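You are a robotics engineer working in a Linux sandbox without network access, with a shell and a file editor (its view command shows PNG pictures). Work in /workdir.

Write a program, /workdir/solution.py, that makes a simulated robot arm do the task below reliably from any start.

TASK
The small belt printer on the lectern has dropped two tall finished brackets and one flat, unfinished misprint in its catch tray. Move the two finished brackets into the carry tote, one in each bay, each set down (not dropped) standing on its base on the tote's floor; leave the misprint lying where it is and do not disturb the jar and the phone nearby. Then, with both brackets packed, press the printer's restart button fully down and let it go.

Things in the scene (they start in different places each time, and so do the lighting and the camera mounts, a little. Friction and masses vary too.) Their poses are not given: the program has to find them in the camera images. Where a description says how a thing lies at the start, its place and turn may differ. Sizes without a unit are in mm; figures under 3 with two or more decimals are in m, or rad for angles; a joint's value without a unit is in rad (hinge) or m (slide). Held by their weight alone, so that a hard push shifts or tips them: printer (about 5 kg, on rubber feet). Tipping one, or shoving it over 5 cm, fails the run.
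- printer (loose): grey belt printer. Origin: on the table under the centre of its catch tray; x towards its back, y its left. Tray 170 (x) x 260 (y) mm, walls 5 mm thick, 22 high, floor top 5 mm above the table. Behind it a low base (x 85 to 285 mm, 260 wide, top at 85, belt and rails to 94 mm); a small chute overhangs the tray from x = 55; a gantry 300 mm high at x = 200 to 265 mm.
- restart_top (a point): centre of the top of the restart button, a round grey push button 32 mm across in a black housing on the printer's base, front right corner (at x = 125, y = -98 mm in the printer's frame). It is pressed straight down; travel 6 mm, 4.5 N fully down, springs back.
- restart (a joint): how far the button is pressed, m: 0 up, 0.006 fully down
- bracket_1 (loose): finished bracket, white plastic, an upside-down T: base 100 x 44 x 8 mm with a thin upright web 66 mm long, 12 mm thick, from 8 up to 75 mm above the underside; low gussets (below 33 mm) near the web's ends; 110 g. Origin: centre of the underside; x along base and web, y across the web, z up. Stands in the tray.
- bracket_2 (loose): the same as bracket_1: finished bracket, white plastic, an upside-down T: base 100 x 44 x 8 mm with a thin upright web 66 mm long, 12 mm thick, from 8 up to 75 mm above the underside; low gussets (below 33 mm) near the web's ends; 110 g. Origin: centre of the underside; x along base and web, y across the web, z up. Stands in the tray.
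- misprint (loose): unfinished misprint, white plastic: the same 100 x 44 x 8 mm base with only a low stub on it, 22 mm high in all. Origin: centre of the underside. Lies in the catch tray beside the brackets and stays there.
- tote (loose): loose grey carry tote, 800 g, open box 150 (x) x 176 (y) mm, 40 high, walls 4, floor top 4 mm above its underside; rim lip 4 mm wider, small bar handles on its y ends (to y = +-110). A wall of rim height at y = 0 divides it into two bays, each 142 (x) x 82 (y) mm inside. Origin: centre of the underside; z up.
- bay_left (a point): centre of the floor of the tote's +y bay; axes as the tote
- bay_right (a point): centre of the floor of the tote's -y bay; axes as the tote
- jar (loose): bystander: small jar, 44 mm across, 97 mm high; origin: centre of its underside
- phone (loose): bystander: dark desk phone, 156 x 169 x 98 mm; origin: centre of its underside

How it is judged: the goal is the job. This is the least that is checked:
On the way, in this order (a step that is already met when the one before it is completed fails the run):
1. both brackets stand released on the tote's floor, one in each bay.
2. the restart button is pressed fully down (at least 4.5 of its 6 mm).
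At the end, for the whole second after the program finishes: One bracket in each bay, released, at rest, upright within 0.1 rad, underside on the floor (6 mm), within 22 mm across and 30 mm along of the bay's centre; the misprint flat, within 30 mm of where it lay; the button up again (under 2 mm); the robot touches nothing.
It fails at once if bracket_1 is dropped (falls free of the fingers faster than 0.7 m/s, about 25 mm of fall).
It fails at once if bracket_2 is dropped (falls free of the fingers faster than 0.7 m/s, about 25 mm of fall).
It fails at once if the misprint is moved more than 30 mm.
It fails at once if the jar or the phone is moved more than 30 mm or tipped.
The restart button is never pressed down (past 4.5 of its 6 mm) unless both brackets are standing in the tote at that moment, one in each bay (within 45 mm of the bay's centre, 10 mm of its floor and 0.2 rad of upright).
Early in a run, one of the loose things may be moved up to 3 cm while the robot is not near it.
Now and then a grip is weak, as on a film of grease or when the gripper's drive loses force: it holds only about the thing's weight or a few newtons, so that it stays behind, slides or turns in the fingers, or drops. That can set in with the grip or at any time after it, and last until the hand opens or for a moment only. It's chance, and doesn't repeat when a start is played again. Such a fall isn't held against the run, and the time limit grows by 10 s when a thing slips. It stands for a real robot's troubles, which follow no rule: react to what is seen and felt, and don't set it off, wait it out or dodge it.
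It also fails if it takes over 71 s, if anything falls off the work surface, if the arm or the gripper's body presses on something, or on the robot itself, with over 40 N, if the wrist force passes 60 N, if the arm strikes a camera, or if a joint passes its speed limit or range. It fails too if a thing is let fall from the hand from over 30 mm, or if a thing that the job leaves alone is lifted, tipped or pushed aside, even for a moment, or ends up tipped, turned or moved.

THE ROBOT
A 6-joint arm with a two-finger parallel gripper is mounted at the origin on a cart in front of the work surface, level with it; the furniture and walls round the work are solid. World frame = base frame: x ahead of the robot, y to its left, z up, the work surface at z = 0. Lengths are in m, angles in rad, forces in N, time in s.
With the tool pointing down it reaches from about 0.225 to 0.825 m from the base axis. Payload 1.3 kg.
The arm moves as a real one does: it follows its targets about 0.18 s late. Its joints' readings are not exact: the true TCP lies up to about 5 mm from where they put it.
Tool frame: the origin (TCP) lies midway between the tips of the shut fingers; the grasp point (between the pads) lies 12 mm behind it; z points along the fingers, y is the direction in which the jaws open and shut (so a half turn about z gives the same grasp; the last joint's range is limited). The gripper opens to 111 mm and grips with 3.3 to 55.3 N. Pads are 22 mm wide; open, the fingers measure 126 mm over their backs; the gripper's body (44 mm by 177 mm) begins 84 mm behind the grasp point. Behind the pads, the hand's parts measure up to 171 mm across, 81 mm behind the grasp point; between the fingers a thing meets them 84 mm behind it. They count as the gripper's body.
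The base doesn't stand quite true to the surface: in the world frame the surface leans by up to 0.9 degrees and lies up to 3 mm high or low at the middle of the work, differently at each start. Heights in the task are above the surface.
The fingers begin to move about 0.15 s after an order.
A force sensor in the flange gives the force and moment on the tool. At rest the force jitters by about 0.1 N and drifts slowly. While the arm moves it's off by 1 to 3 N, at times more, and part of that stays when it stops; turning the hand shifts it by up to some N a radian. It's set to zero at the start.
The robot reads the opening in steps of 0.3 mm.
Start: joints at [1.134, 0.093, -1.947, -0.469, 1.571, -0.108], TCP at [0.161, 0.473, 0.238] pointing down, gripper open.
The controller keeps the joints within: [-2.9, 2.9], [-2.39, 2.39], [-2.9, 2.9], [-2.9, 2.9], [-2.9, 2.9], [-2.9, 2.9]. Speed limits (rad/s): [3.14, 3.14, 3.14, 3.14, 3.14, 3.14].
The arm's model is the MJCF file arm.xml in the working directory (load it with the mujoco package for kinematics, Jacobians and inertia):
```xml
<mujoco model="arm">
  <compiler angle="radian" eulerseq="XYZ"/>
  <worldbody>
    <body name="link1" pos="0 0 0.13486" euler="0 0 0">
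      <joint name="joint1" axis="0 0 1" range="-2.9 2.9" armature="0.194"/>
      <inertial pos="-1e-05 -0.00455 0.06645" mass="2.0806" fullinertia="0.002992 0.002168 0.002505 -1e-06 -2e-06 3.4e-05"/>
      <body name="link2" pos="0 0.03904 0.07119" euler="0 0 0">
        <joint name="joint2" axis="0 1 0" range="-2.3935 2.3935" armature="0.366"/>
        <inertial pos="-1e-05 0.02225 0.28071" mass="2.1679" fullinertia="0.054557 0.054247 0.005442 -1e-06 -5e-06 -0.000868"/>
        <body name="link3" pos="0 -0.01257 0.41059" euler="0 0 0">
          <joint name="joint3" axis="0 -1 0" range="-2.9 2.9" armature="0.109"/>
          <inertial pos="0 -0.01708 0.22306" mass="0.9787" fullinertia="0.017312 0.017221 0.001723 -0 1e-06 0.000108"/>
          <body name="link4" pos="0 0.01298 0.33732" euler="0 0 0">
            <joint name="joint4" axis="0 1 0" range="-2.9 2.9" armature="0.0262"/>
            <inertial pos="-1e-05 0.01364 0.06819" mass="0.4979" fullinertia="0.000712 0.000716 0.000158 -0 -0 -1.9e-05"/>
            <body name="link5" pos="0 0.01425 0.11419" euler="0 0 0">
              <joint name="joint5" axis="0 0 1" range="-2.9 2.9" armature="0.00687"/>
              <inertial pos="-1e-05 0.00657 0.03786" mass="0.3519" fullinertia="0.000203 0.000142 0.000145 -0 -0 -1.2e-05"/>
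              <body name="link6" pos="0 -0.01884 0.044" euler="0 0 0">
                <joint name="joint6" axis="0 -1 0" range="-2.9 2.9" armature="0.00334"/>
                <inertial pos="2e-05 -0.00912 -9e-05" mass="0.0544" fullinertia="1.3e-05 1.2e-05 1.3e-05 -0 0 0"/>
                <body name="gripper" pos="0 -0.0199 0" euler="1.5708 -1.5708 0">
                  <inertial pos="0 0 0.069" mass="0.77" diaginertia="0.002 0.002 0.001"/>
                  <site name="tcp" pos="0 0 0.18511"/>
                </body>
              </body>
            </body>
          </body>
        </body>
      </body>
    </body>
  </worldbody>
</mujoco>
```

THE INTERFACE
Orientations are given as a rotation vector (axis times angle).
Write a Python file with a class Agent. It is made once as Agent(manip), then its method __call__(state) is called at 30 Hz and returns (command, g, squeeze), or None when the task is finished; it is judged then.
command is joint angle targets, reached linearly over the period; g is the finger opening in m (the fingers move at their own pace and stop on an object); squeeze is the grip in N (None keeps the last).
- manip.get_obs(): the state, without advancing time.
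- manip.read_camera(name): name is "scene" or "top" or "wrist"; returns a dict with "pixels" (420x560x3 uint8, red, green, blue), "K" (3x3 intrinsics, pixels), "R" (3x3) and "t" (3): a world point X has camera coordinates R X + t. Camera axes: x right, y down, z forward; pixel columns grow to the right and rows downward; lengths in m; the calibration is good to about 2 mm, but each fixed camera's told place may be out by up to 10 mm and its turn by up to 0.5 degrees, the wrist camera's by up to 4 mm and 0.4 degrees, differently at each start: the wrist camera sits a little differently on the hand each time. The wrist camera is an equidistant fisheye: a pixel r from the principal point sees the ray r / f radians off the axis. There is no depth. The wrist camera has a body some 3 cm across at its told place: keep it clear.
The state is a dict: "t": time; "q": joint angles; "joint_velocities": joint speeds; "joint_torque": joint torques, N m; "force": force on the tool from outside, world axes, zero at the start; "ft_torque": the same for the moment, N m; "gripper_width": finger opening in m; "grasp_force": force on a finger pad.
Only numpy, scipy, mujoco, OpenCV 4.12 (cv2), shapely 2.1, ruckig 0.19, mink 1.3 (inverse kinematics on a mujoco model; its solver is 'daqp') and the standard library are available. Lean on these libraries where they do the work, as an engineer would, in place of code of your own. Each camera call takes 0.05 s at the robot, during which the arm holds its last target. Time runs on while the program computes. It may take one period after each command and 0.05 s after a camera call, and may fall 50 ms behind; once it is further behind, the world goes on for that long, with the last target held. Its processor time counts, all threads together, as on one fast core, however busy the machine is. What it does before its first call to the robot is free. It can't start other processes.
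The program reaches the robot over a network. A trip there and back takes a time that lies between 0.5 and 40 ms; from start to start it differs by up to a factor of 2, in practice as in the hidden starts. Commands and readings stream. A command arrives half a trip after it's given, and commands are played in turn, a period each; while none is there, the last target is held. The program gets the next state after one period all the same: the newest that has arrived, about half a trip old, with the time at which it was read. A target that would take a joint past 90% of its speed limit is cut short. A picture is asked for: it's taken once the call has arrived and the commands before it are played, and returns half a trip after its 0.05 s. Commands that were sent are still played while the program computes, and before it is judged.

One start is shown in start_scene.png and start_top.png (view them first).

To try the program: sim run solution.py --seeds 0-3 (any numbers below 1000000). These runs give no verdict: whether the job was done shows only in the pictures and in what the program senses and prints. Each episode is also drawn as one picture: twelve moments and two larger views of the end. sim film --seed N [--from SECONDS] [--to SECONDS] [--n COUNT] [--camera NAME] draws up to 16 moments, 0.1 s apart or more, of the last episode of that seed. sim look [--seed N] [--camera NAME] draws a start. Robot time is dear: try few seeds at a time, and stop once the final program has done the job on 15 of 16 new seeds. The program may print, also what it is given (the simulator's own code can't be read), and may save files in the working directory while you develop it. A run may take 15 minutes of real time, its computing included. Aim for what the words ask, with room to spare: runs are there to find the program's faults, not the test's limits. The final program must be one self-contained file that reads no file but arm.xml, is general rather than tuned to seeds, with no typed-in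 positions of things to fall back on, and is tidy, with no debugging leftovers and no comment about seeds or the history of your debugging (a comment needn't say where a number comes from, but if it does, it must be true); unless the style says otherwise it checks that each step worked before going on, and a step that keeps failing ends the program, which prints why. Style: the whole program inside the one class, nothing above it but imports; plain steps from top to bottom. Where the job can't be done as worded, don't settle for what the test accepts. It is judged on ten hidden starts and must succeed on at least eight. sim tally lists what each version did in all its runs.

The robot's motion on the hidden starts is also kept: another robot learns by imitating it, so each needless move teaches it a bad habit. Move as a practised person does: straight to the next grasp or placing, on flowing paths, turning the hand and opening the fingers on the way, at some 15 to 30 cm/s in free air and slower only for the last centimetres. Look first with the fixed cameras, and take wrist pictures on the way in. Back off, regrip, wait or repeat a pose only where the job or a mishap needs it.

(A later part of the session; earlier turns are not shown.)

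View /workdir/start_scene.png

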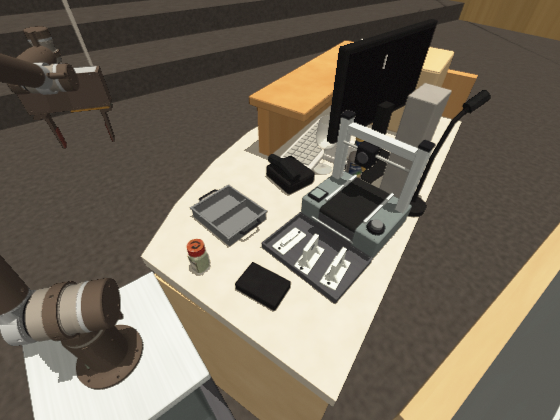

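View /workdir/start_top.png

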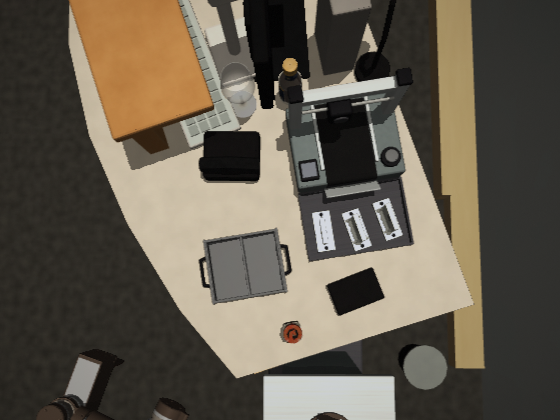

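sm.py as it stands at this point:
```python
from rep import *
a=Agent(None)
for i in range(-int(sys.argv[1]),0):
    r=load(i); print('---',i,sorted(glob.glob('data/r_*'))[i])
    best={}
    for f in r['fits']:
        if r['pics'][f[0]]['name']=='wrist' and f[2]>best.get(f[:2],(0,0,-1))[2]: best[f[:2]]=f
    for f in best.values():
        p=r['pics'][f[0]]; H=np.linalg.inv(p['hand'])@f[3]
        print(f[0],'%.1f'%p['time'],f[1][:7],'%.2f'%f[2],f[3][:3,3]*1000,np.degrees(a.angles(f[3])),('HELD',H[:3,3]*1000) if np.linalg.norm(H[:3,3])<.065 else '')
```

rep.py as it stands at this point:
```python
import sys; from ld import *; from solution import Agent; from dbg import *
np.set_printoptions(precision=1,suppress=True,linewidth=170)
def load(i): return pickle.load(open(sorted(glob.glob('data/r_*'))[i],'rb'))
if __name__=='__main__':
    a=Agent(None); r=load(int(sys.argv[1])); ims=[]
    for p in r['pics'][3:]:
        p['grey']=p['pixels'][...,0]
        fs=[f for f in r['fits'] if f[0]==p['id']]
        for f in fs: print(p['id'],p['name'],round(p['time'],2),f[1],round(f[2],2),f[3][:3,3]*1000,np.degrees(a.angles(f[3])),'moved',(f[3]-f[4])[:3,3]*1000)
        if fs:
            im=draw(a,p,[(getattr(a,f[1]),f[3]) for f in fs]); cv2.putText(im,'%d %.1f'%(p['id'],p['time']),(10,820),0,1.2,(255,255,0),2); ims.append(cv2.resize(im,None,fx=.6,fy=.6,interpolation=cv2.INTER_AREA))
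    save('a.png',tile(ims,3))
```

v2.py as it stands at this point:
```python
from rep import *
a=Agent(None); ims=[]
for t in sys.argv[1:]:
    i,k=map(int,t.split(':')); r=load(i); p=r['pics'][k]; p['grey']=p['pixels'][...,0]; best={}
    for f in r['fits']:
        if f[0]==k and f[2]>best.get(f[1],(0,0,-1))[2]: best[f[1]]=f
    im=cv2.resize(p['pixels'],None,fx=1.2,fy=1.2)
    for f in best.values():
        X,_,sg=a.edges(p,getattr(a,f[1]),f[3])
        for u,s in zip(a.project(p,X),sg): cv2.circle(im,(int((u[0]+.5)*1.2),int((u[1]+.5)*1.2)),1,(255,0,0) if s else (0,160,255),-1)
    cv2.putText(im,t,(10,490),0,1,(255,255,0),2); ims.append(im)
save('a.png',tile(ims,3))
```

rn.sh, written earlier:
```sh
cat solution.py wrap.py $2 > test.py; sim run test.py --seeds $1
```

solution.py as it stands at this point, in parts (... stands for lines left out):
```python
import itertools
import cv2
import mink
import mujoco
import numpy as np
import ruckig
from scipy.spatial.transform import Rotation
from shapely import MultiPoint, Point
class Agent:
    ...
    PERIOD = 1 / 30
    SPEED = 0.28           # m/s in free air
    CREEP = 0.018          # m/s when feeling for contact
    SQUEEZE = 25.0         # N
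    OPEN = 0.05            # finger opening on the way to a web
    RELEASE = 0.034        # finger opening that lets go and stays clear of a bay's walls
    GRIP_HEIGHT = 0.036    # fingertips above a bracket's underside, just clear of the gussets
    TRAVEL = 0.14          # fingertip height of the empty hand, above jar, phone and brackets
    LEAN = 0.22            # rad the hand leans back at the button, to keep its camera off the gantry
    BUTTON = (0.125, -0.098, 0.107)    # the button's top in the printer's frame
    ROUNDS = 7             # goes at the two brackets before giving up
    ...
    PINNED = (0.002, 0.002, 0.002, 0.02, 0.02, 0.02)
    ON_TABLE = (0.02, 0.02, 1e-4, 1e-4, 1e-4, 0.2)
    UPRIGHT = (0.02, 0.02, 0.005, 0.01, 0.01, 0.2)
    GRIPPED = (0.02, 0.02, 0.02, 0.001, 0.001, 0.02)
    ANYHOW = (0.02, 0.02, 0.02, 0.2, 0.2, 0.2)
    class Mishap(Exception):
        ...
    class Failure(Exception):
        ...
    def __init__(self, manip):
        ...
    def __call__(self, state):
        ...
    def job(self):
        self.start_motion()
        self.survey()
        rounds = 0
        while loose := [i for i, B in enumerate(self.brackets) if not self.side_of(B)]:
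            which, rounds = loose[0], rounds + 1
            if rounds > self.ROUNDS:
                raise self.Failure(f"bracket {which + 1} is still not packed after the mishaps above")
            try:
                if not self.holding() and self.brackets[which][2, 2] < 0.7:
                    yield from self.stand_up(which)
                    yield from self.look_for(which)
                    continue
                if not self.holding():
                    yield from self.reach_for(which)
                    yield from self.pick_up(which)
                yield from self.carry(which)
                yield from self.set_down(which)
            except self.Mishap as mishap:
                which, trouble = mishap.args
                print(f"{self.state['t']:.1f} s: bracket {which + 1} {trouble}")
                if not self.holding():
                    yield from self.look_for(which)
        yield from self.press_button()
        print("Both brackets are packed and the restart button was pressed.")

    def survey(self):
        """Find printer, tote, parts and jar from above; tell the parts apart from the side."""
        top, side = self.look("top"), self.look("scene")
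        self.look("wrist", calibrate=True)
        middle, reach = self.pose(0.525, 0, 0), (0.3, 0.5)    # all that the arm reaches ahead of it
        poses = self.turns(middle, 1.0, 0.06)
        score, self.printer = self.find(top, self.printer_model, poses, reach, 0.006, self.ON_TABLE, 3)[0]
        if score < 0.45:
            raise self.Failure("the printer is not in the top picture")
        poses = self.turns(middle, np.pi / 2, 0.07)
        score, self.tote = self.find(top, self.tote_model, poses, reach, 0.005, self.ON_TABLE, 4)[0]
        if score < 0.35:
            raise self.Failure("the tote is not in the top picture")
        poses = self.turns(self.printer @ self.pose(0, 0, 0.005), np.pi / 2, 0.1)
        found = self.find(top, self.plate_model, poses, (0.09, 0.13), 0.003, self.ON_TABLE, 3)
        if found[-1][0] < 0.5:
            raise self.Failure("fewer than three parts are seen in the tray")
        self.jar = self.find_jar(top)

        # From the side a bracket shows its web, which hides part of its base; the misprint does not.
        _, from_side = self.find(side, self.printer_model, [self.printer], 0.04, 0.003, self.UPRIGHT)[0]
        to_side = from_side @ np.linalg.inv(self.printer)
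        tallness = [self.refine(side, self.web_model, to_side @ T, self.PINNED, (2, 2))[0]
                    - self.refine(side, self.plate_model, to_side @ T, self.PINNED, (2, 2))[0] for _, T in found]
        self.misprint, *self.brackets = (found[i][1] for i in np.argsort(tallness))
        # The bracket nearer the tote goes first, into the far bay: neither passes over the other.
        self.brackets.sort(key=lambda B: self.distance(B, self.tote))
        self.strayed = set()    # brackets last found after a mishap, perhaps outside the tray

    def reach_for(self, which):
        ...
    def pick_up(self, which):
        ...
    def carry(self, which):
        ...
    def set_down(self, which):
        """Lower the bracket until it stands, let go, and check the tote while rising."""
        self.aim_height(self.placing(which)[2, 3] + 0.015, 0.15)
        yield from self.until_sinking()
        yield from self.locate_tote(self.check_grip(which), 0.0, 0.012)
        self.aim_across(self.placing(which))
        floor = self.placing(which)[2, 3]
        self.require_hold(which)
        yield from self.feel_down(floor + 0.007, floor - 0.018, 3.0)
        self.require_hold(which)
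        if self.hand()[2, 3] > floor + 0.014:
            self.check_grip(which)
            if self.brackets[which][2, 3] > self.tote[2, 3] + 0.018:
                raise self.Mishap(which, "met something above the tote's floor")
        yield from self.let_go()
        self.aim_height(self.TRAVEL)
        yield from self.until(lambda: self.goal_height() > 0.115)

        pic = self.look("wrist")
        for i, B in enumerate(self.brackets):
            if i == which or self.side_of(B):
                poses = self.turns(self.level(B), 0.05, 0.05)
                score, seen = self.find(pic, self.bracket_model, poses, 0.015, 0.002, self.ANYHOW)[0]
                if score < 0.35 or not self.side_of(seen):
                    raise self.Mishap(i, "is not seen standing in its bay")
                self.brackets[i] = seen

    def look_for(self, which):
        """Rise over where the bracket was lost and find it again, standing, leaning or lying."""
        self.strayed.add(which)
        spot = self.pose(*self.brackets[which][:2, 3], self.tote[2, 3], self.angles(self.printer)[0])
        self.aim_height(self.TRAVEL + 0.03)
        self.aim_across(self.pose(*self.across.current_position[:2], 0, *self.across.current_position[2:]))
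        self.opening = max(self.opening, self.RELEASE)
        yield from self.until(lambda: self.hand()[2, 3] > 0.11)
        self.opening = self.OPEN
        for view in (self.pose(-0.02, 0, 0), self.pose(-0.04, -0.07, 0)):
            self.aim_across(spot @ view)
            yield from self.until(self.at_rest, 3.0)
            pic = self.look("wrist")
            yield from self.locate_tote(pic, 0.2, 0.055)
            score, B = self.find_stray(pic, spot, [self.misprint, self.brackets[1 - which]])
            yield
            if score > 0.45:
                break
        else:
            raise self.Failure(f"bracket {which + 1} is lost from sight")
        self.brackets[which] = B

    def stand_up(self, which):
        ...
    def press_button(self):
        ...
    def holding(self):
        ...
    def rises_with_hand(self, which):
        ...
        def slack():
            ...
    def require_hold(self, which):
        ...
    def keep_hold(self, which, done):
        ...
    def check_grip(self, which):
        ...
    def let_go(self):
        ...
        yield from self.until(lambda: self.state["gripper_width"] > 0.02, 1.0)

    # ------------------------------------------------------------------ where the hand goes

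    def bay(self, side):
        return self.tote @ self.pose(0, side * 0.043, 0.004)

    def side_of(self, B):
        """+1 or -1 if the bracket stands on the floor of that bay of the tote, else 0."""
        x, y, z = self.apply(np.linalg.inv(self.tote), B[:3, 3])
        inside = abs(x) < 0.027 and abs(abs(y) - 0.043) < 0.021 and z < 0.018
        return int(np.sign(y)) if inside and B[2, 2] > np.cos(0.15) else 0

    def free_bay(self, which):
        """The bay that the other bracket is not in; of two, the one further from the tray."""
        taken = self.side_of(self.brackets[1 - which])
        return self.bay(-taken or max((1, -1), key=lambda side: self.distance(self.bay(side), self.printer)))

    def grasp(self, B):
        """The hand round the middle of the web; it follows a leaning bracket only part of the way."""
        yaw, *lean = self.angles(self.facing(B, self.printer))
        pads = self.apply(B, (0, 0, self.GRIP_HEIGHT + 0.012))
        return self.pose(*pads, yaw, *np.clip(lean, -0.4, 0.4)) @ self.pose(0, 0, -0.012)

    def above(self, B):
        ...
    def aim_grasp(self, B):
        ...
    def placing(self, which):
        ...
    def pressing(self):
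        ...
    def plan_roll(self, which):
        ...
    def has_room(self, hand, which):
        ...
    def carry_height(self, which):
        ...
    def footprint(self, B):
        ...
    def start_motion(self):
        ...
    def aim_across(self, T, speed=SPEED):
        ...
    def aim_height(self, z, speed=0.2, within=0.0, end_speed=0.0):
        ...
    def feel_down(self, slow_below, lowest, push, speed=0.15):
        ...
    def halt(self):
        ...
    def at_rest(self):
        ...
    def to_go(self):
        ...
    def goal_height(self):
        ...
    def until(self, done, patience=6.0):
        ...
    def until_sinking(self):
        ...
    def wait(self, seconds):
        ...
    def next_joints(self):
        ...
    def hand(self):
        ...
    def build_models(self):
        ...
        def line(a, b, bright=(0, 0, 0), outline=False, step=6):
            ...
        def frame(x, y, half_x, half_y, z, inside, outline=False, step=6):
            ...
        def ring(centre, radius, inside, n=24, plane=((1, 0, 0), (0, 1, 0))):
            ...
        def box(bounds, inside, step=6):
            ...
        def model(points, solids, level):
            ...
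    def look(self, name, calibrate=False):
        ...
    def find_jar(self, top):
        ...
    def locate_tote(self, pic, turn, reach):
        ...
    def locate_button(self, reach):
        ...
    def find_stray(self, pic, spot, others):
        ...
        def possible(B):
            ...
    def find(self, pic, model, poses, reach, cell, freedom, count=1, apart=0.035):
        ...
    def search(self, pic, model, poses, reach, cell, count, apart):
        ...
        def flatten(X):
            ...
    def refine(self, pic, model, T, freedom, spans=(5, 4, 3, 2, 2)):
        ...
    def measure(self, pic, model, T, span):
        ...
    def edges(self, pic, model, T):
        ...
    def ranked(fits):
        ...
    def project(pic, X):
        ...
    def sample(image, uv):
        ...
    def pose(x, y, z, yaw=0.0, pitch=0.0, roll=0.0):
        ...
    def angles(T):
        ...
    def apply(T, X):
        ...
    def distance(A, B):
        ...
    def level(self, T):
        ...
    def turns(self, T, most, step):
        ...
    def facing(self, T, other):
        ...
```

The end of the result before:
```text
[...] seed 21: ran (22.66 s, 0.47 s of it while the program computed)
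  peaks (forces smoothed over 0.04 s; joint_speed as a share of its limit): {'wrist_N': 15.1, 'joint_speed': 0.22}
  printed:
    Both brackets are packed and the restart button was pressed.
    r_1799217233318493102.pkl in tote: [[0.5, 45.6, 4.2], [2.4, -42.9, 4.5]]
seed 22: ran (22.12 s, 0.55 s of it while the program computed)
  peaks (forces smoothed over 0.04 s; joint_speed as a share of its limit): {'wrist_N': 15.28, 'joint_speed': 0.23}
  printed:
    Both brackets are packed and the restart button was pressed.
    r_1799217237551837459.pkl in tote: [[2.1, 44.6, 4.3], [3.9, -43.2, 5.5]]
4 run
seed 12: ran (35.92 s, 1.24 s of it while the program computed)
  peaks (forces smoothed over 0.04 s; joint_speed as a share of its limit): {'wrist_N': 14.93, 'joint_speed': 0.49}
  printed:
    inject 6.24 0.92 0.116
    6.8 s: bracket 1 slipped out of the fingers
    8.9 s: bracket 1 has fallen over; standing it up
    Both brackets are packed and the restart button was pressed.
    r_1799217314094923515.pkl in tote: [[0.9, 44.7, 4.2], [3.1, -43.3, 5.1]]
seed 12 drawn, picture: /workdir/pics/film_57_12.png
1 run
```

```bash
cd /workdir; python sm.py 2 | head -32;  python -c "
from rep import *
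r=load(-2); L=r['log']
for l in L[(L[:,0]>15.4)&(L[:,0]<19.4)][::2]: print('%.2f'%l[0],l[1:7]*1000,l[7:10],'%.1f %.1f'%(l[10]*1000,l[11]),np.degrees(l[15:18]))
"; python v2.py -2:14 -2:16 -2:17 -2:18 -2:20 -2:21
```

View /workdir/a.png

```text
--- -2 data/r_1799217261477325174.pkl
3 2.7 printer 0.52 [498.2 -35.5   0.4] [-5.9  0.   0.2] 
3 2.7 bracket 0.50 [475.7 -32.3   0.3] [-8.3  0.  -0.1] 
4 3.3 bracket 0.68 [477.7 -28.6   4.3] [-8.6 -0.   0.6] 
6 4.7 stray_m 0.70 [477.8 -24.4   4.8] [-8.8 -0.1  0.5] ('HELD', array([ -1.2,   4.6, -36. ]))
7 5.1 stray_m 0.72 [470.9 -22.6  17.4] [-9.   1.   0.6] ('HELD', array([ -1.1,   4.6, -35.9]))
8 6.7 stray_m 0.66 [424.3 232.9 125.5] [20.5 -0.   0.3] ('HELD', array([ -1.3,   4.3, -36.2]))
8 6.7 tote_mo 0.46 [449.2 319.6  -1.8] [31.6  0.1 -0.1] 
9 7.5 stray_m 0.64 [422.6 356.1 117.5] [31.7  0.2  0.5] ('HELD', array([ -1.3,   4.2, -36.9]))
9 7.5 tote_mo 0.61 [449.5 314.    0.2] [31.3 -0.2 -0.1] 
10 9.7 bracket 0.66 [429.1 352.9  10.5] [31.5 -1.   0.9] 
11 11.5 printer 0.59 [492.8 -39.5  -7.2] [-5.1  0.1  0. ] 
11 11.5 bracket 0.50 [ 468.9 -125.1   -2.3] [ 2.3 -0.2 -0.2] 
12 12.1 bracket 0.69 [ 471.2 -120.4    4.7] [ 2.9 -0.2  0.5] 
14 13.5 stray_m 0.69 [ 469.8 -116.5    3.8] [ 2.9 -0.2  0.2] ('HELD', array([ -1.5,   4.6, -37.5]))
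15 13.8 stray_m 0.69 [ 463.6 -112.4   16. ] [2.8 0.7 1. ] ('HELD', array([ -1.5,   4.6, -37.6]))
16 15.4 stray_m 0.62 [469.  186.8  80.1] [25.  -0.3  0.9] ('HELD', array([ -1.7,   4.1, -38.1]))
16 15.4 tote_mo 0.43 [451.1 321.3  -8.5] [31.6 -0.   0.5] 
17 16.5 stray_m 0.63 [429.5 356.2  75.3] [31.3  0.  -0.2] ('HELD', array([ -1.5,   4.4, -37.4]))
17 16.5 tote_mo 0.55 [449.2 314.2   0.5] [31.2 -0.2 -0. ] 
18 16.8 stray_m 0.59 [430.2 361.8  49. ] [32.3 -0.4  1.7] ('HELD', array([ -2. ,   4.9, -38.4]))
19 17.2 stray_m 0.62 [443.8 321.7  54.1] [31.2  0.6  1.6] ('HELD', array([ -4.3,   4.6, -41.5]))
19 17.2 tote_mo 0.31 [450.4 311.8  -1.3] [31.1 -0.  -0. ] 
20 17.5 stray_m 0.66 [462.3 280.7  93.3] [30.5  1.   1.1] ('HELD', array([ -4.1,   4.9, -39.9]))
20 17.5 tote_mo 0.62 [451.7 315.1   4.5] [31.2 -0.1  0.4] 
21 18.1 stray_m 0.66 [474.2 283.6 109.9] [31.4 -0.7  0.3] ('HELD', array([ -4.1,   4.9, -39.8]))
21 18.1 tote_mo 0.62 [451.8 316.    1.7] [31.5  0.   0.3] 
22 20.2 bracket 0.67 [476.5 281.5   8.7] [31.5 -0.9  0.8] 
23 22.0 panel_m 0.53 [497.  -37.9  -2.4] [-5.3 -0.   0. ] 
24 22.6 panel_m 0.72 [496.7 -35.5  -1.4] [-5.1 -0.4  0.3] 
--- -1 data/r_1799217314094923515.pkl
3 2.6 printer 0.84 [494.  -67.2   2.2] [3.3 0.  0. ] 
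15.43 [475.1 234.9 116.  472.3 180.8 118.1] [ 0.8 -2.2  1.7] 11.9 25.0 [28.7 -0.   0. ]
15.56 [475.  249.1 116.  471.9 214.9 118.3] [-0.  -0.1 -0.1] 11.9 25.0 [29.6 -0.   0. ]
15.62 [473.8 261.7 116.  472.3 224.5 118.1] [ 0.7 -0.9 -0.5] 11.9 25.0 [30.1 -0.   0. ]
15.69 [470.4 273.9 116.  473.2 233.7 118. ] [ 0.6 -1.4 -1.6] 11.9 25.0 [30.3 -0.   0. ]
15.76 [465.5 286.9 116.  473.  246.  118.1] [ 0.6 -1.1 -2.1] 11.9 25.0 [30.4 -0.   0. ]
15.82 [460.2 301.  116.  471.6 258.  118.1] [ 1.6  0.1 -0.1] 11.9 25.0 [30.6 -0.   0. ]
15.89 [454.9 315.3 116.  469.  269.7 118.1] [ 1.6 -0.1 -0.3] 11.9 25.0 [30.7 -0.   0. ]
15.96 [449.6 328.6 116.  465.5 281.9 118. ] [ 0.3 -3.   0.2] 11.9 25.0 [30.8 -0.   0. ]
16.02 [444.3 339.7 116.  461.1 295.2 118. ] [-0.3 -3.8  0.2] 11.9 25.0 [31. -0.  0.]
16.09 [439.1 347.7 116.  456.2 308.8 118. ] [ 0.3 -0.1  0. ] 11.9 25.0 [31.1 -0.   0. ]
16.16 [434.9 352.6 116.  450.3 322.6 118.1] [ 0.4 -1.2 -0.9] 11.9 25.0 [31.2 -0.  -0. ]
16.23 [432.7 354.8 115.  444.6 333.8 118.1] [ 1.7 -1.5 -1. ] 11.9 25.0 [31.4 -0.  -0. ]
16.29 [432.2 355.3 111.4 437.5 345.7 118.1] [ 0.6  0.9 -1.6] 11.9 25.0 [31.5 -0.  -0. ]
16.36 [432.2 355.3 104.2 433.5 351.9 117.3] [ 0.9  0.2 -0.7] 11.9 25.0 [31.5 -0.  -0. ]
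16.43 [432.2 355.3  94.7 432.5 352.8 114.8] [-0.3 -1.   0.1] 11.9 25.0 [31.5 -0.  -0. ]
16.56 [432.2 355.3  84.8 435.6 355.9 107.3] [ 1.6 -0.1  0.1] 11.9 25.0 [31.5 -0.  -0. ]
16.62 [432.5 354.6  74.8 434.9 355.6 101.2] [ 0.8 -1.3  0. ] 11.9 25.0 [31.5 -0.  -0. ]
16.69 [433.8 352.2  65.  434.8 355.9  94.9] [ 0.6 -0.6  1.1] 11.9 25.0 [31.5 -0.  -0. ]
16.76 [436.6 347.   87.6 434.3 357.2  87.5] [-2.9 -7.  14.9] 11.9 25.1 [31.4 -0.  -0. ]
16.88 [441.  338.6  88.5 444.4 362.3  86.1] [-3.9 -7.5 30.8] 12.2 25.2 [31.4 -0.  -0. ]
16.95 [446.7 327.9  92.1 444.9 361.4  86.3] [ 2.2  2.2 12.8] 11.9 24.9 [31.4 -0.  -0. ]
17.02 [453.1 315.8  99.6 442.1 354.1  85.8] [3.3 0.5 9.3] 11.9 24.7 [31.3 -0.  -0. ]
17.08 [459.5 303.7 110.6 441.4 344.9  85.5] [ 0.6 -0.2 -0.1] 11.9 24.7 [31.3 -0.  -0. ]
17.15 [465.4 292.6 123.5 443.5 332.3  86.5] [ 0.7 -0.6 -1.7] 11.9 24.7 [31.3 -0.  -0. ]
17.22 [470.  283.9 136.5 449.6 321.3  94.5] [ 0.8  0.6 -1.2] 11.9 24.7 [31.2 -0.  -0. ]
17.34 [472.7 278.2 147.8 459.1 297.7 110.4] [-0.8 -2.3  0. ] 11.9 24.7 [31.1 -0.1 -0.2]
17.41 [473.8 275.4 155.7 464.6 287.6 118.6] [-0.2 -1.5 -0.8] 11.9 24.7 [31.  -0.1 -0.5]
17.48 [474.5 274.7 159.8 468.  279.9 127.2] [ 1.5 -3.4 -1.6] 11.9 24.7 [30.9 -0.1 -0.9]
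17.61 [475.1 274.8 160.9 471.3 275.6 144.2] [ 0.9 -1.   0.1] 11.9 24.7 [30.7 -0.2 -1.1]
17.74 [475.9 275.4 159.  474.  272.2 153.3] [ 1.1 -1.5 -0.8] 11.9 24.7 [30.8 -0.2 -1.1]
17.81 [477.5 275.9 153.3 473.7 274.2 155.8] [ 1.  -1.1 -0.5] 11.9 24.7 [30.9 -0.2 -1.1]
17.88 [479.  276.4 144.7 474.2 275.3 157. ] [ 0.6 -0.6 -0.3] 11.9 24.7 [30.9 -0.2 -1.1]
17.94 [479.5 276.8 134.8 474.2 275.8 157.1] [-0.3 -1.6 -0.2] 11.9 24.7 [31.  -0.2 -1.1]
18.01 [479.5 276.8 124.8 477.2 279.  156.4] [ 0.7 -1.   1.8] 11.9 24.7 [31.  -0.2 -1.1]
18.07 [479.5 276.8 114.8 479.2 281.4 150.8] [ 0.1  0.  -0. ] 11.9 24.7 [31.  -0.2 -1.1]
18.21 [479.6 277.  104.8 481.4 279.  134.1] [ 0.9 -1.5 -2. ] 11.9 24.7 [31.1 -0.2 -1.1]
18.27 [479.7 277.6  94.8 481.9 279.7 127.9] [ 1.1 -1.3 -0.3] 11.9 24.7 [31.2 -0.2 -1.1]
18.34 [479.8 277.8  84.8 481.6 280.7 120. ] [ 0.8 -1.  -0.1] 11.9 24.7 [31.3 -0.2 -1.1]
18.41 [479.8 277.8  74.8 481.3 280.9 110.7] [ 1.3 -2.5 -1.5] 11.9 24.7 [31.3 -0.2 -1.1]
18.48 [479.8 277.8  65.4 481.3 281.7 101.3] [ 0.4 -0.4 -0.1] 11.9 24.7 [31.3 -0.2 -1.1]
18.54 [479.8 277.8  58.3 481.7 281.3  91.5] [ 1.5 -1.4 -1.3] 11.9 24.7 [31.3 -0.2 -1.1]
18.61 [479.8 277.8  54.5 481.7 281.4  81.7] [ 0.3 -0.1 -1.8] 11.9 24.7 [31.3 -0.2 -1.1]
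18.68 [479.8 277.8  52.9 481.3 281.6  72.7] [ 1.7 -1.   0.6] 11.9 24.7 [31.3 -0.2 -1.1]
18.74 [479.8 277.8  52.4 481.3 281.3  65.8] [ 1.1 -1.   0.1] 11.9 24.7 [31.3 -0.2 -1.1]
18.81 [479.8 277.8  51.5 480.8 281.2  60.8] [ 0.9 -0.3 -0.3] 11.9 24.7 [31.3 -0.2 -1.1]
18.88 [479.8 277.8  50.3 480.3 280.7  57.4] [ 0.1 -0.7 -0.8] 11.9 24.7 [31.3 -0.2 -1.1]
18.94 [479.8 277.8  49.1 480.1 280.5  55.3] [ 0.3 -1.  -0.1] 11.9 24.7 [31.3 -0.2 -1.1]
19.01 [479.8 277.8  47.9 479.8 280.3  53.5] [ 0.5 -1.3 -0.3] 11.9 24.7 [31.3 -0.2 -1.1]
19.07 [479.8 277.8  46.7 479.7 279.9  51.8] [ 0.5 -1.1 -0.4] 11.9 24.7 [31.3 -0.2 -1.1]
19.14 [479.8 277.8  45.5 479.7 279.3  50.2] [ 0.6 -0.9 -0.6] 11.9 24.7 [31.3 -0.2 -1.1]
19.21 [479.8 277.8  44.3 479.7 278.9  48.7] [ 0.7 -1.5 -0.2] 11.9 24.7 [31.3 -0.2 -1.1]
19.27 [479.8 277.8  43.1 479.8 278.5  47.3] [ 0.2 -1.2 -0.6] 11.9 24.7 [31.3 -0.2 -1.1]
19.34 [479.8 277.8  41.9 480.3 278.5  46.8] [-0.1 -0.7  1.7] 11.9 24.7 [31.3 -0.2 -1.1]
```

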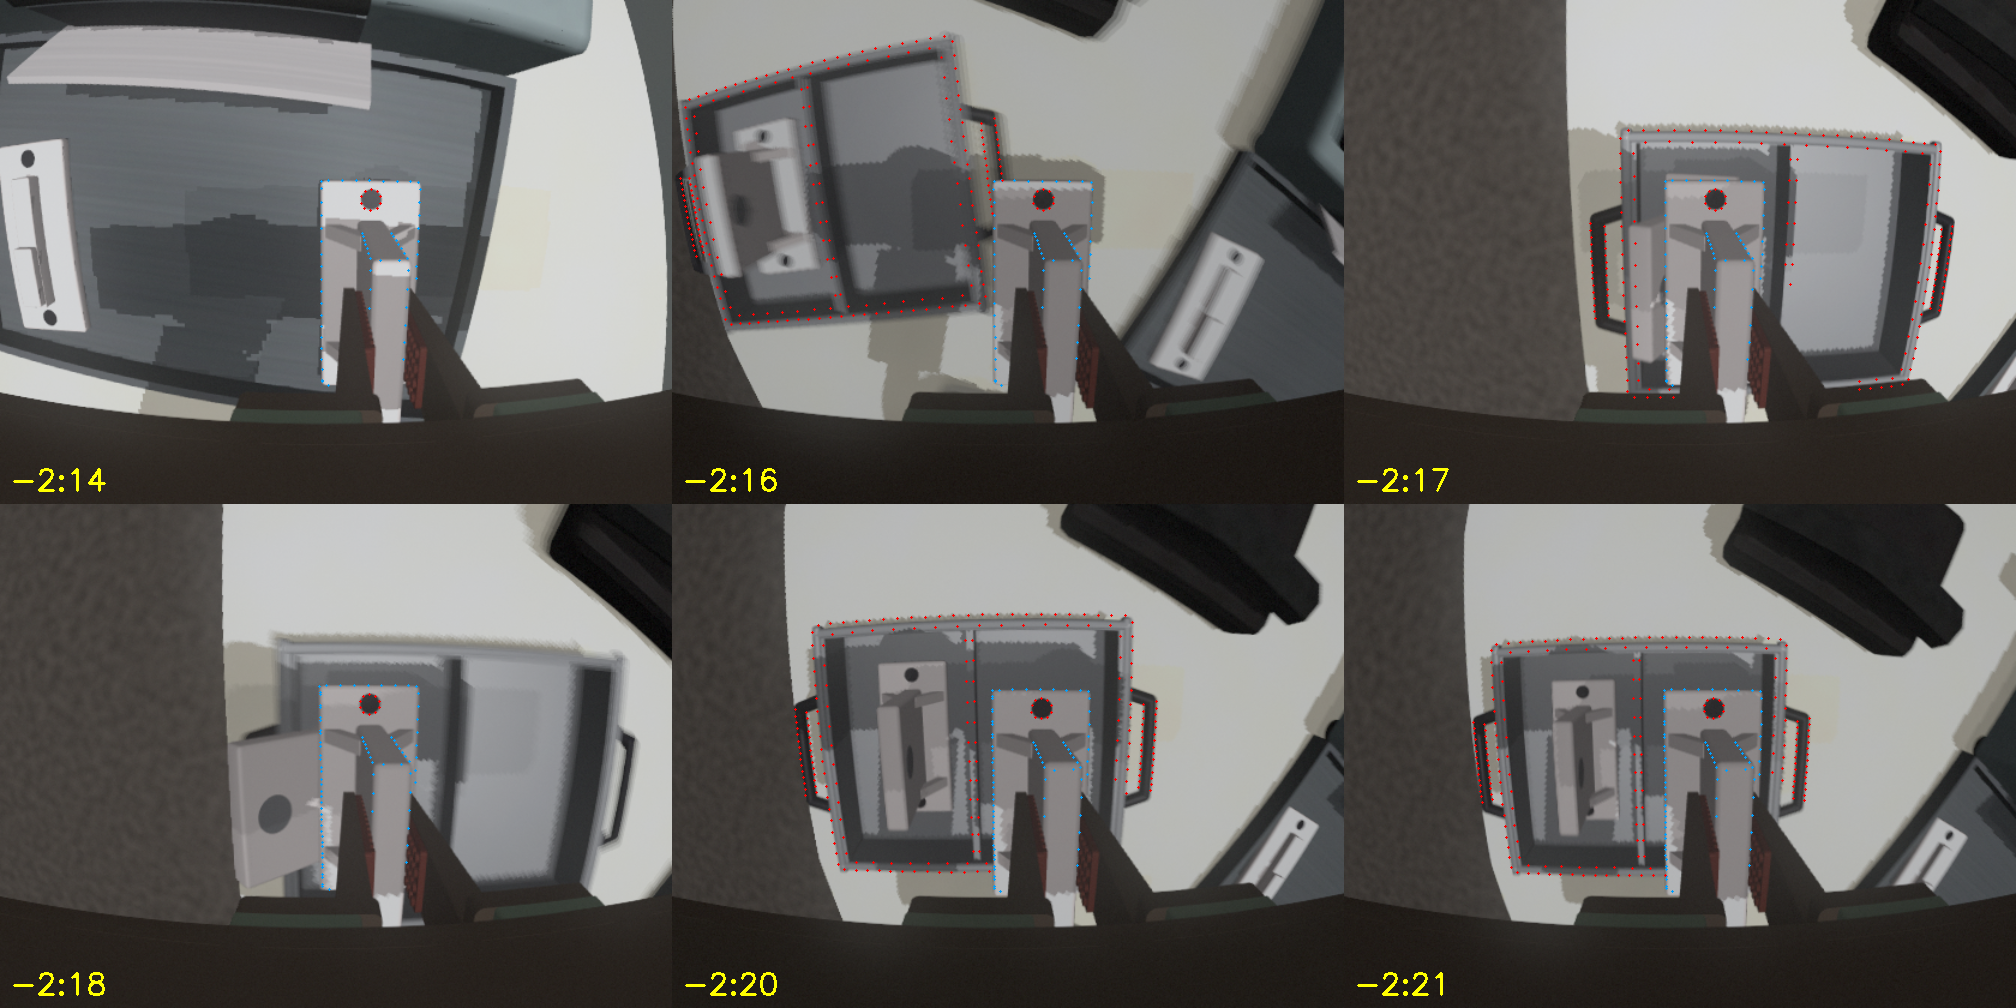

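```bash
cd /workdir; python - <<'E'
s=open('solution.py').read()
def rep(a,b):
    global s
    assert s.count(a)==1,(s.count(a),a); s=s.replace(a,b)
rep("[i for i, B in enumerate(self.brackets) if not self.side_of(B)]:","[i for i in (0, 1) if not self.packed[i]]:")
rep('''        self.strayed = set()    #''','''        self.packed = [0, 0]    # the side of the tote each bracket was seen standing in, once it is
        self.strayed = set()    #''')
rep("if i == which or self.side_of(B):","if i == which or self.packed[i]:")
rep('''                if score < 0.35 or not self.side_of(seen):
                    raise self.Mishap(i, "is not seen standing in its bay")
                self.brackets[i] = seen
''','''                if score < 0.35 or not self.note_place(i, seen):
                    raise self.Mishap(i, "is not seen standing in its bay")
''')
rep('''        for i, B in enumerate(self.brackets):
            if i == which or self.packed[i]:
                poses = self.turns(self.level(B), 0.05, 0.05)''','''        for i in (which, 1 - which):
            if i == which or self.packed[i]:
                poses = self.turns(self.level(self.brackets[i]), 0.05, 0.05)''')
rep('''is lost from sight")
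        self.brackets[which] = B
''','''is lost from sight")
        self.note_place(which, B)
''')
i=s.index("    def side_of"); j=s.index("    def grasp(self")
s=s[:i]+'''    def note_place(self, which, B):
        """Record where a bracket was seen. Says whether it stands on the floor of a bay of its own."""
        x, y, z = self.apply(np.linalg.inv(self.tote), B[:3, 3])
        side = 1 if y > 0 else -1
        standing = abs(x) < 0.027 and abs(y - side * 0.043) < 0.021 and z < 0.025 and B[2, 2] > np.cos(0.15)
        self.brackets[which], self.packed[which] = B, side if standing and side != self.packed[1 - which] else 0
        return bool(self.packed[which])

    def free_bay(self, which):
        """The bay that the other bracket is not in; of two, the one further from the tray."""
        far_side = max((1, -1), key=lambda side: self.distance(self.bay(side), self.printer))
        return self.bay(-self.packed[1 - which] or far_side)

'''+s[j:]
rep("> self.tote[2, 3] + 0.018:","> self.tote[2, 3] + 0.02:")
open('solution.py','w').write(s)
E
grep -n side_of solution.py; sed -n 520,530p solution.py; sh rn.sh 15,23-25 | grep -v drawn; python sm.py 4 | grep -v stray
```

```text
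        return arrived and np.abs(self.state["joint_velocities"]).max() < 0.03

    def to_go(self):
        """What is left of the move across, a radian of turn counting as 0.1 m."""
        return np.linalg.norm(np.subtract(self.across.target_position, self.across.current_position) * [1, 1, 0.1, 0.1, 0.1])

    def goal_height(self):
        return self.height.current_position[0]

    def until(self, done, patience=6.0):
        deadline = self.state["t"] + patience
seed 15: ran (24.46 s, 0.69 s of it while the program computed)
  peaks (forces smoothed over 0.04 s; joint_speed as a share of its limit): {'wrist_N': 16.23, 'joint_speed': 0.23}
  printed:
    Both brackets are packed and the restart button was pressed.
    r_1799217409855781696.pkl in tote: [[1.6, 45.2, 9.7], [2.7, -42.7, 8.1]]
seed 23: ran (21.62 s, 0.44 s of it while the program computed)
  peaks (forces smoothed over 0.04 s; joint_speed as a share of its limit): {'wrist_N': 14.75, 'joint_speed': 0.25}
  printed:
    Both brackets are packed and the restart button was pressed.
    r_1799217393202103686.pkl in tote: [[3.3, 44.7, 4.6], [3.5, -43.2, 5.4]]
seed 24: ran (22.51 s, 0.62 s of it while the program computed)
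  peaks (forces smoothed over 0.04 s; joint_speed as a share of its limit): {'wrist_N': 14.69, 'joint_speed': 0.24}
  printed:
    12.1 s: the grip on bracket 2 is weak; gripping again
    Both brackets are packed and the restart button was pressed.
    r_1799217400760046944.pkl in tote: [[-2.0, 47.2, 4.5], [3.5, -41.6, 3.2]]
seed 25: ran (22.2 s, 0.37 s of it while the program computed)
  peaks (forces smoothed over 0.04 s; joint_speed as a share of its limit): {'wrist_N': 14.73, 'joint_speed': 0.23}
  printed:
    Both brackets are packed and the restart button was pressed.
    r_1799217396888374845.pkl in tote: [[2.4, 46.1, 5.4], [2.8, -42.0, 4.7]]
4 run
--- -4 data/r_1799217393202103686.pkl
3 2.4 printer 0.85 [470.4 -11.7  -2. ] [-3.7 -0.  -0. ] 
3 2.4 bracket 0.77 [451.1  73.7  11.8] [-9.9 -0.4 -0.2] 
4 2.9 bracket 0.68 [452.   74.7  13.4] [-10.   -0.4  -0.3] 
8 5.7 tote_mo 0.63 [457.9 255.8   4.8] [ 0.6 -0.1  0.1] 
9 6.6 tote_mo 0.55 [457.  256.5   4.4] [ 0.7 -0.1 -0. ] 
10 8.5 bracket 0.63 [460.  299.5   9.3] [ 0.7 -0.5 -0.4] 
11 10.0 printer 0.66 [471.  -13.6   3.5] [-3.4 -0.5 -0.4] 
11 10.0 bracket 0.74 [450.8 -90.2  11.2] [-7.1 -0.2 -0.2] 
12 10.7 bracket 0.72 [452.4 -89.2  15.2] [-7.1 -0.3 -0.4] 
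16 13.6 tote_mo 0.66 [459.4 255.7   2.3] [ 0.5 -0.3  0.5] 
17 14.2 tote_mo 0.61 [458.1 255.6   4.7] [ 0.6 -0.2  0. ] 
18 16.1 bracket 0.62 [460.9 300.3   9.2] [ 0.1 -1.   0.2] 
19 17.6 panel_m 0.63 [471.5 -10.1   8.6] [-3.3  0.1 -0.1] 
20 18.1 panel_m 0.77 [472.   -9.7   7.5] [-3.6  0.  -0.1] 
--- -3 data/r_1799217396888374845.pkl
3 2.6 printer 0.84 [485.3 -74.3   7.7] [-2.8  0.  -0. ] 
3 2.6 bracket 0.72 [466.6  10.9   7.8] [6.8 0.  0. ] 
4 3.2 bracket 0.72 [467.4  11.5   8.8] [6.8 0.  0.1] 
8 6.1 tote_mo 0.57 [462.1 272.8   1.3] [12.6  0.   0.4] 
9 6.8 tote_mo 0.62 [461.4 273.6  -0.5] [12.5 -0.  -0.1] 
10 8.7 bracket 0.68 [454.3 317.4   5.3] [13.2 -0.   0.4] 
11 10.3 printer 0.79 [482.9 -75.1  -2.1] [-2.8 -0.3  0. ] 
11 10.3 bracket 0.77 [459.2 -78.    6.5] [ 4.  -0.1 -0.1] 
12 10.9 bracket 0.74 [459.8 -77.4   8.8] [3.7 0.  0.1] 
16 13.8 tote_mo 0.61 [463.1 272.8  -0.6] [12.4 -0.   0.5] 
17 14.4 tote_mo 0.59 [462.2 272.8   0.6] [12.5 -0.1  0.3] 
18 16.3 bracket 0.69 [454.5 318.3   5.9] [12.7 -0.3  1.1] 
19 18.1 panel_m 0.61 [485.2 -76.1   1.2] [-2.6  0.1 -0.1] 
20 18.6 panel_m 0.74 [484.9 -76.5   2.3] [-2.7  0.2 -0.2] 
--- -2 data/r_1799217400760046944.pkl
3 2.4 printer 0.63 [446.   11.3   8. ] [-4.9 -0.   0. ] 
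3 2.4 bracket 0.70 [435.2  88.6   4.1] [ 1.8 -0.4 -0.3] 
4 3.0 bracket 0.70 [437.2  89.2   5.2] [ 2.5 -0.7  0.5] 
8 5.6 tote_mo 0.49 [468.3 241.2  -2.9] [-9.2  0.   0.2] 
9 6.7 tote_mo 0.48 [463.3 239.6  -0.8] [-9.2 -0.   0.2] 
10 8.6 bracket 0.72 [473.  284.2   6. ] [-8.9 -0.8  1.3] 
11 10.0 printer 0.58 [442.7   5.8 -11.1] [-4.9 -0.1  0.2] 
11 10.0 bracket 0.67 [426.4 -73.6   2.1] [-8.5 -0.3 -0. ] 
12 10.7 bracket 0.71 [427.4 -72.9   4. ] [-8.8 -0.5  0.6] 
18 14.4 tote_mo 0.54 [469.1 237.1  -1.3] [-9.  -0.2  0.4] 
19 15.0 tote_mo 0.52 [468.  238.5   1.7] [-9.2 -0.   0.3] 
20 17.1 bracket 0.72 [464.8 196.9   4.9] [-8.9 -1.   1.3] 
21 18.5 panel_m 0.67 [444.5   5.8   1.4] [-5.1  0.3 -0. ] 
22 19.0 panel_m 0.74 [446.    4.8   1.4] [-5.2 -0.2  0.1] 
--- -1 data/r_1799217409855781696.pkl
3 3.0 printer 0.53 [498.1 -35.8   0.3] [-5.9 -0.   0.2] 
3 3.0 bracket 0.50 [475.7 -32.3   0.3] [-8.2  0.  -0.1] 
4 3.6 bracket 0.69 [477.8 -28.6   4.3] [-8.6 -0.   0.6] 
8 7.0 tote_mo 0.46 [449.3 319.6  -2.5] [31.7  0.  -0. ] 
9 7.8 tote_mo 0.63 [449.2 314.4   0.3] [31.2 -0.1 -0. ] 
10 10.0 bracket 0.65 [429.  353.2   9.9] [31.5 -0.7  0.8] 
11 11.8 printer 0.61 [492.8 -39.5  -7.3] [-5.1  0.1 -0. ] 
11 11.8 bracket 0.49 [ 468.9 -125.2   -2.3] [ 2.3 -0.2 -0.2] 
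12 12.4 bracket 0.69 [ 471.3 -120.3    4.8] [ 2.8 -0.2  0.5] 
16 15.7 tote_mo 0.47 [449.5 319.6  -0.5] [31.7 -0.1  0.1] 
17 16.4 tote_mo 0.58 [451.4 314.7   1.4] [31.5 -0.1  0.3] 
18 18.3 bracket 0.67 [476.  279.6   9.5] [31.5 -0.8  0.8] 
19 20.1 panel_m 0.50 [497.1 -37.5  -2. ] [-5.4 -0.  -0. ] 
20 20.6 panel_m 0.69 [496.7 -36.    0.1] [-5.1 -0.2  0.2]
```

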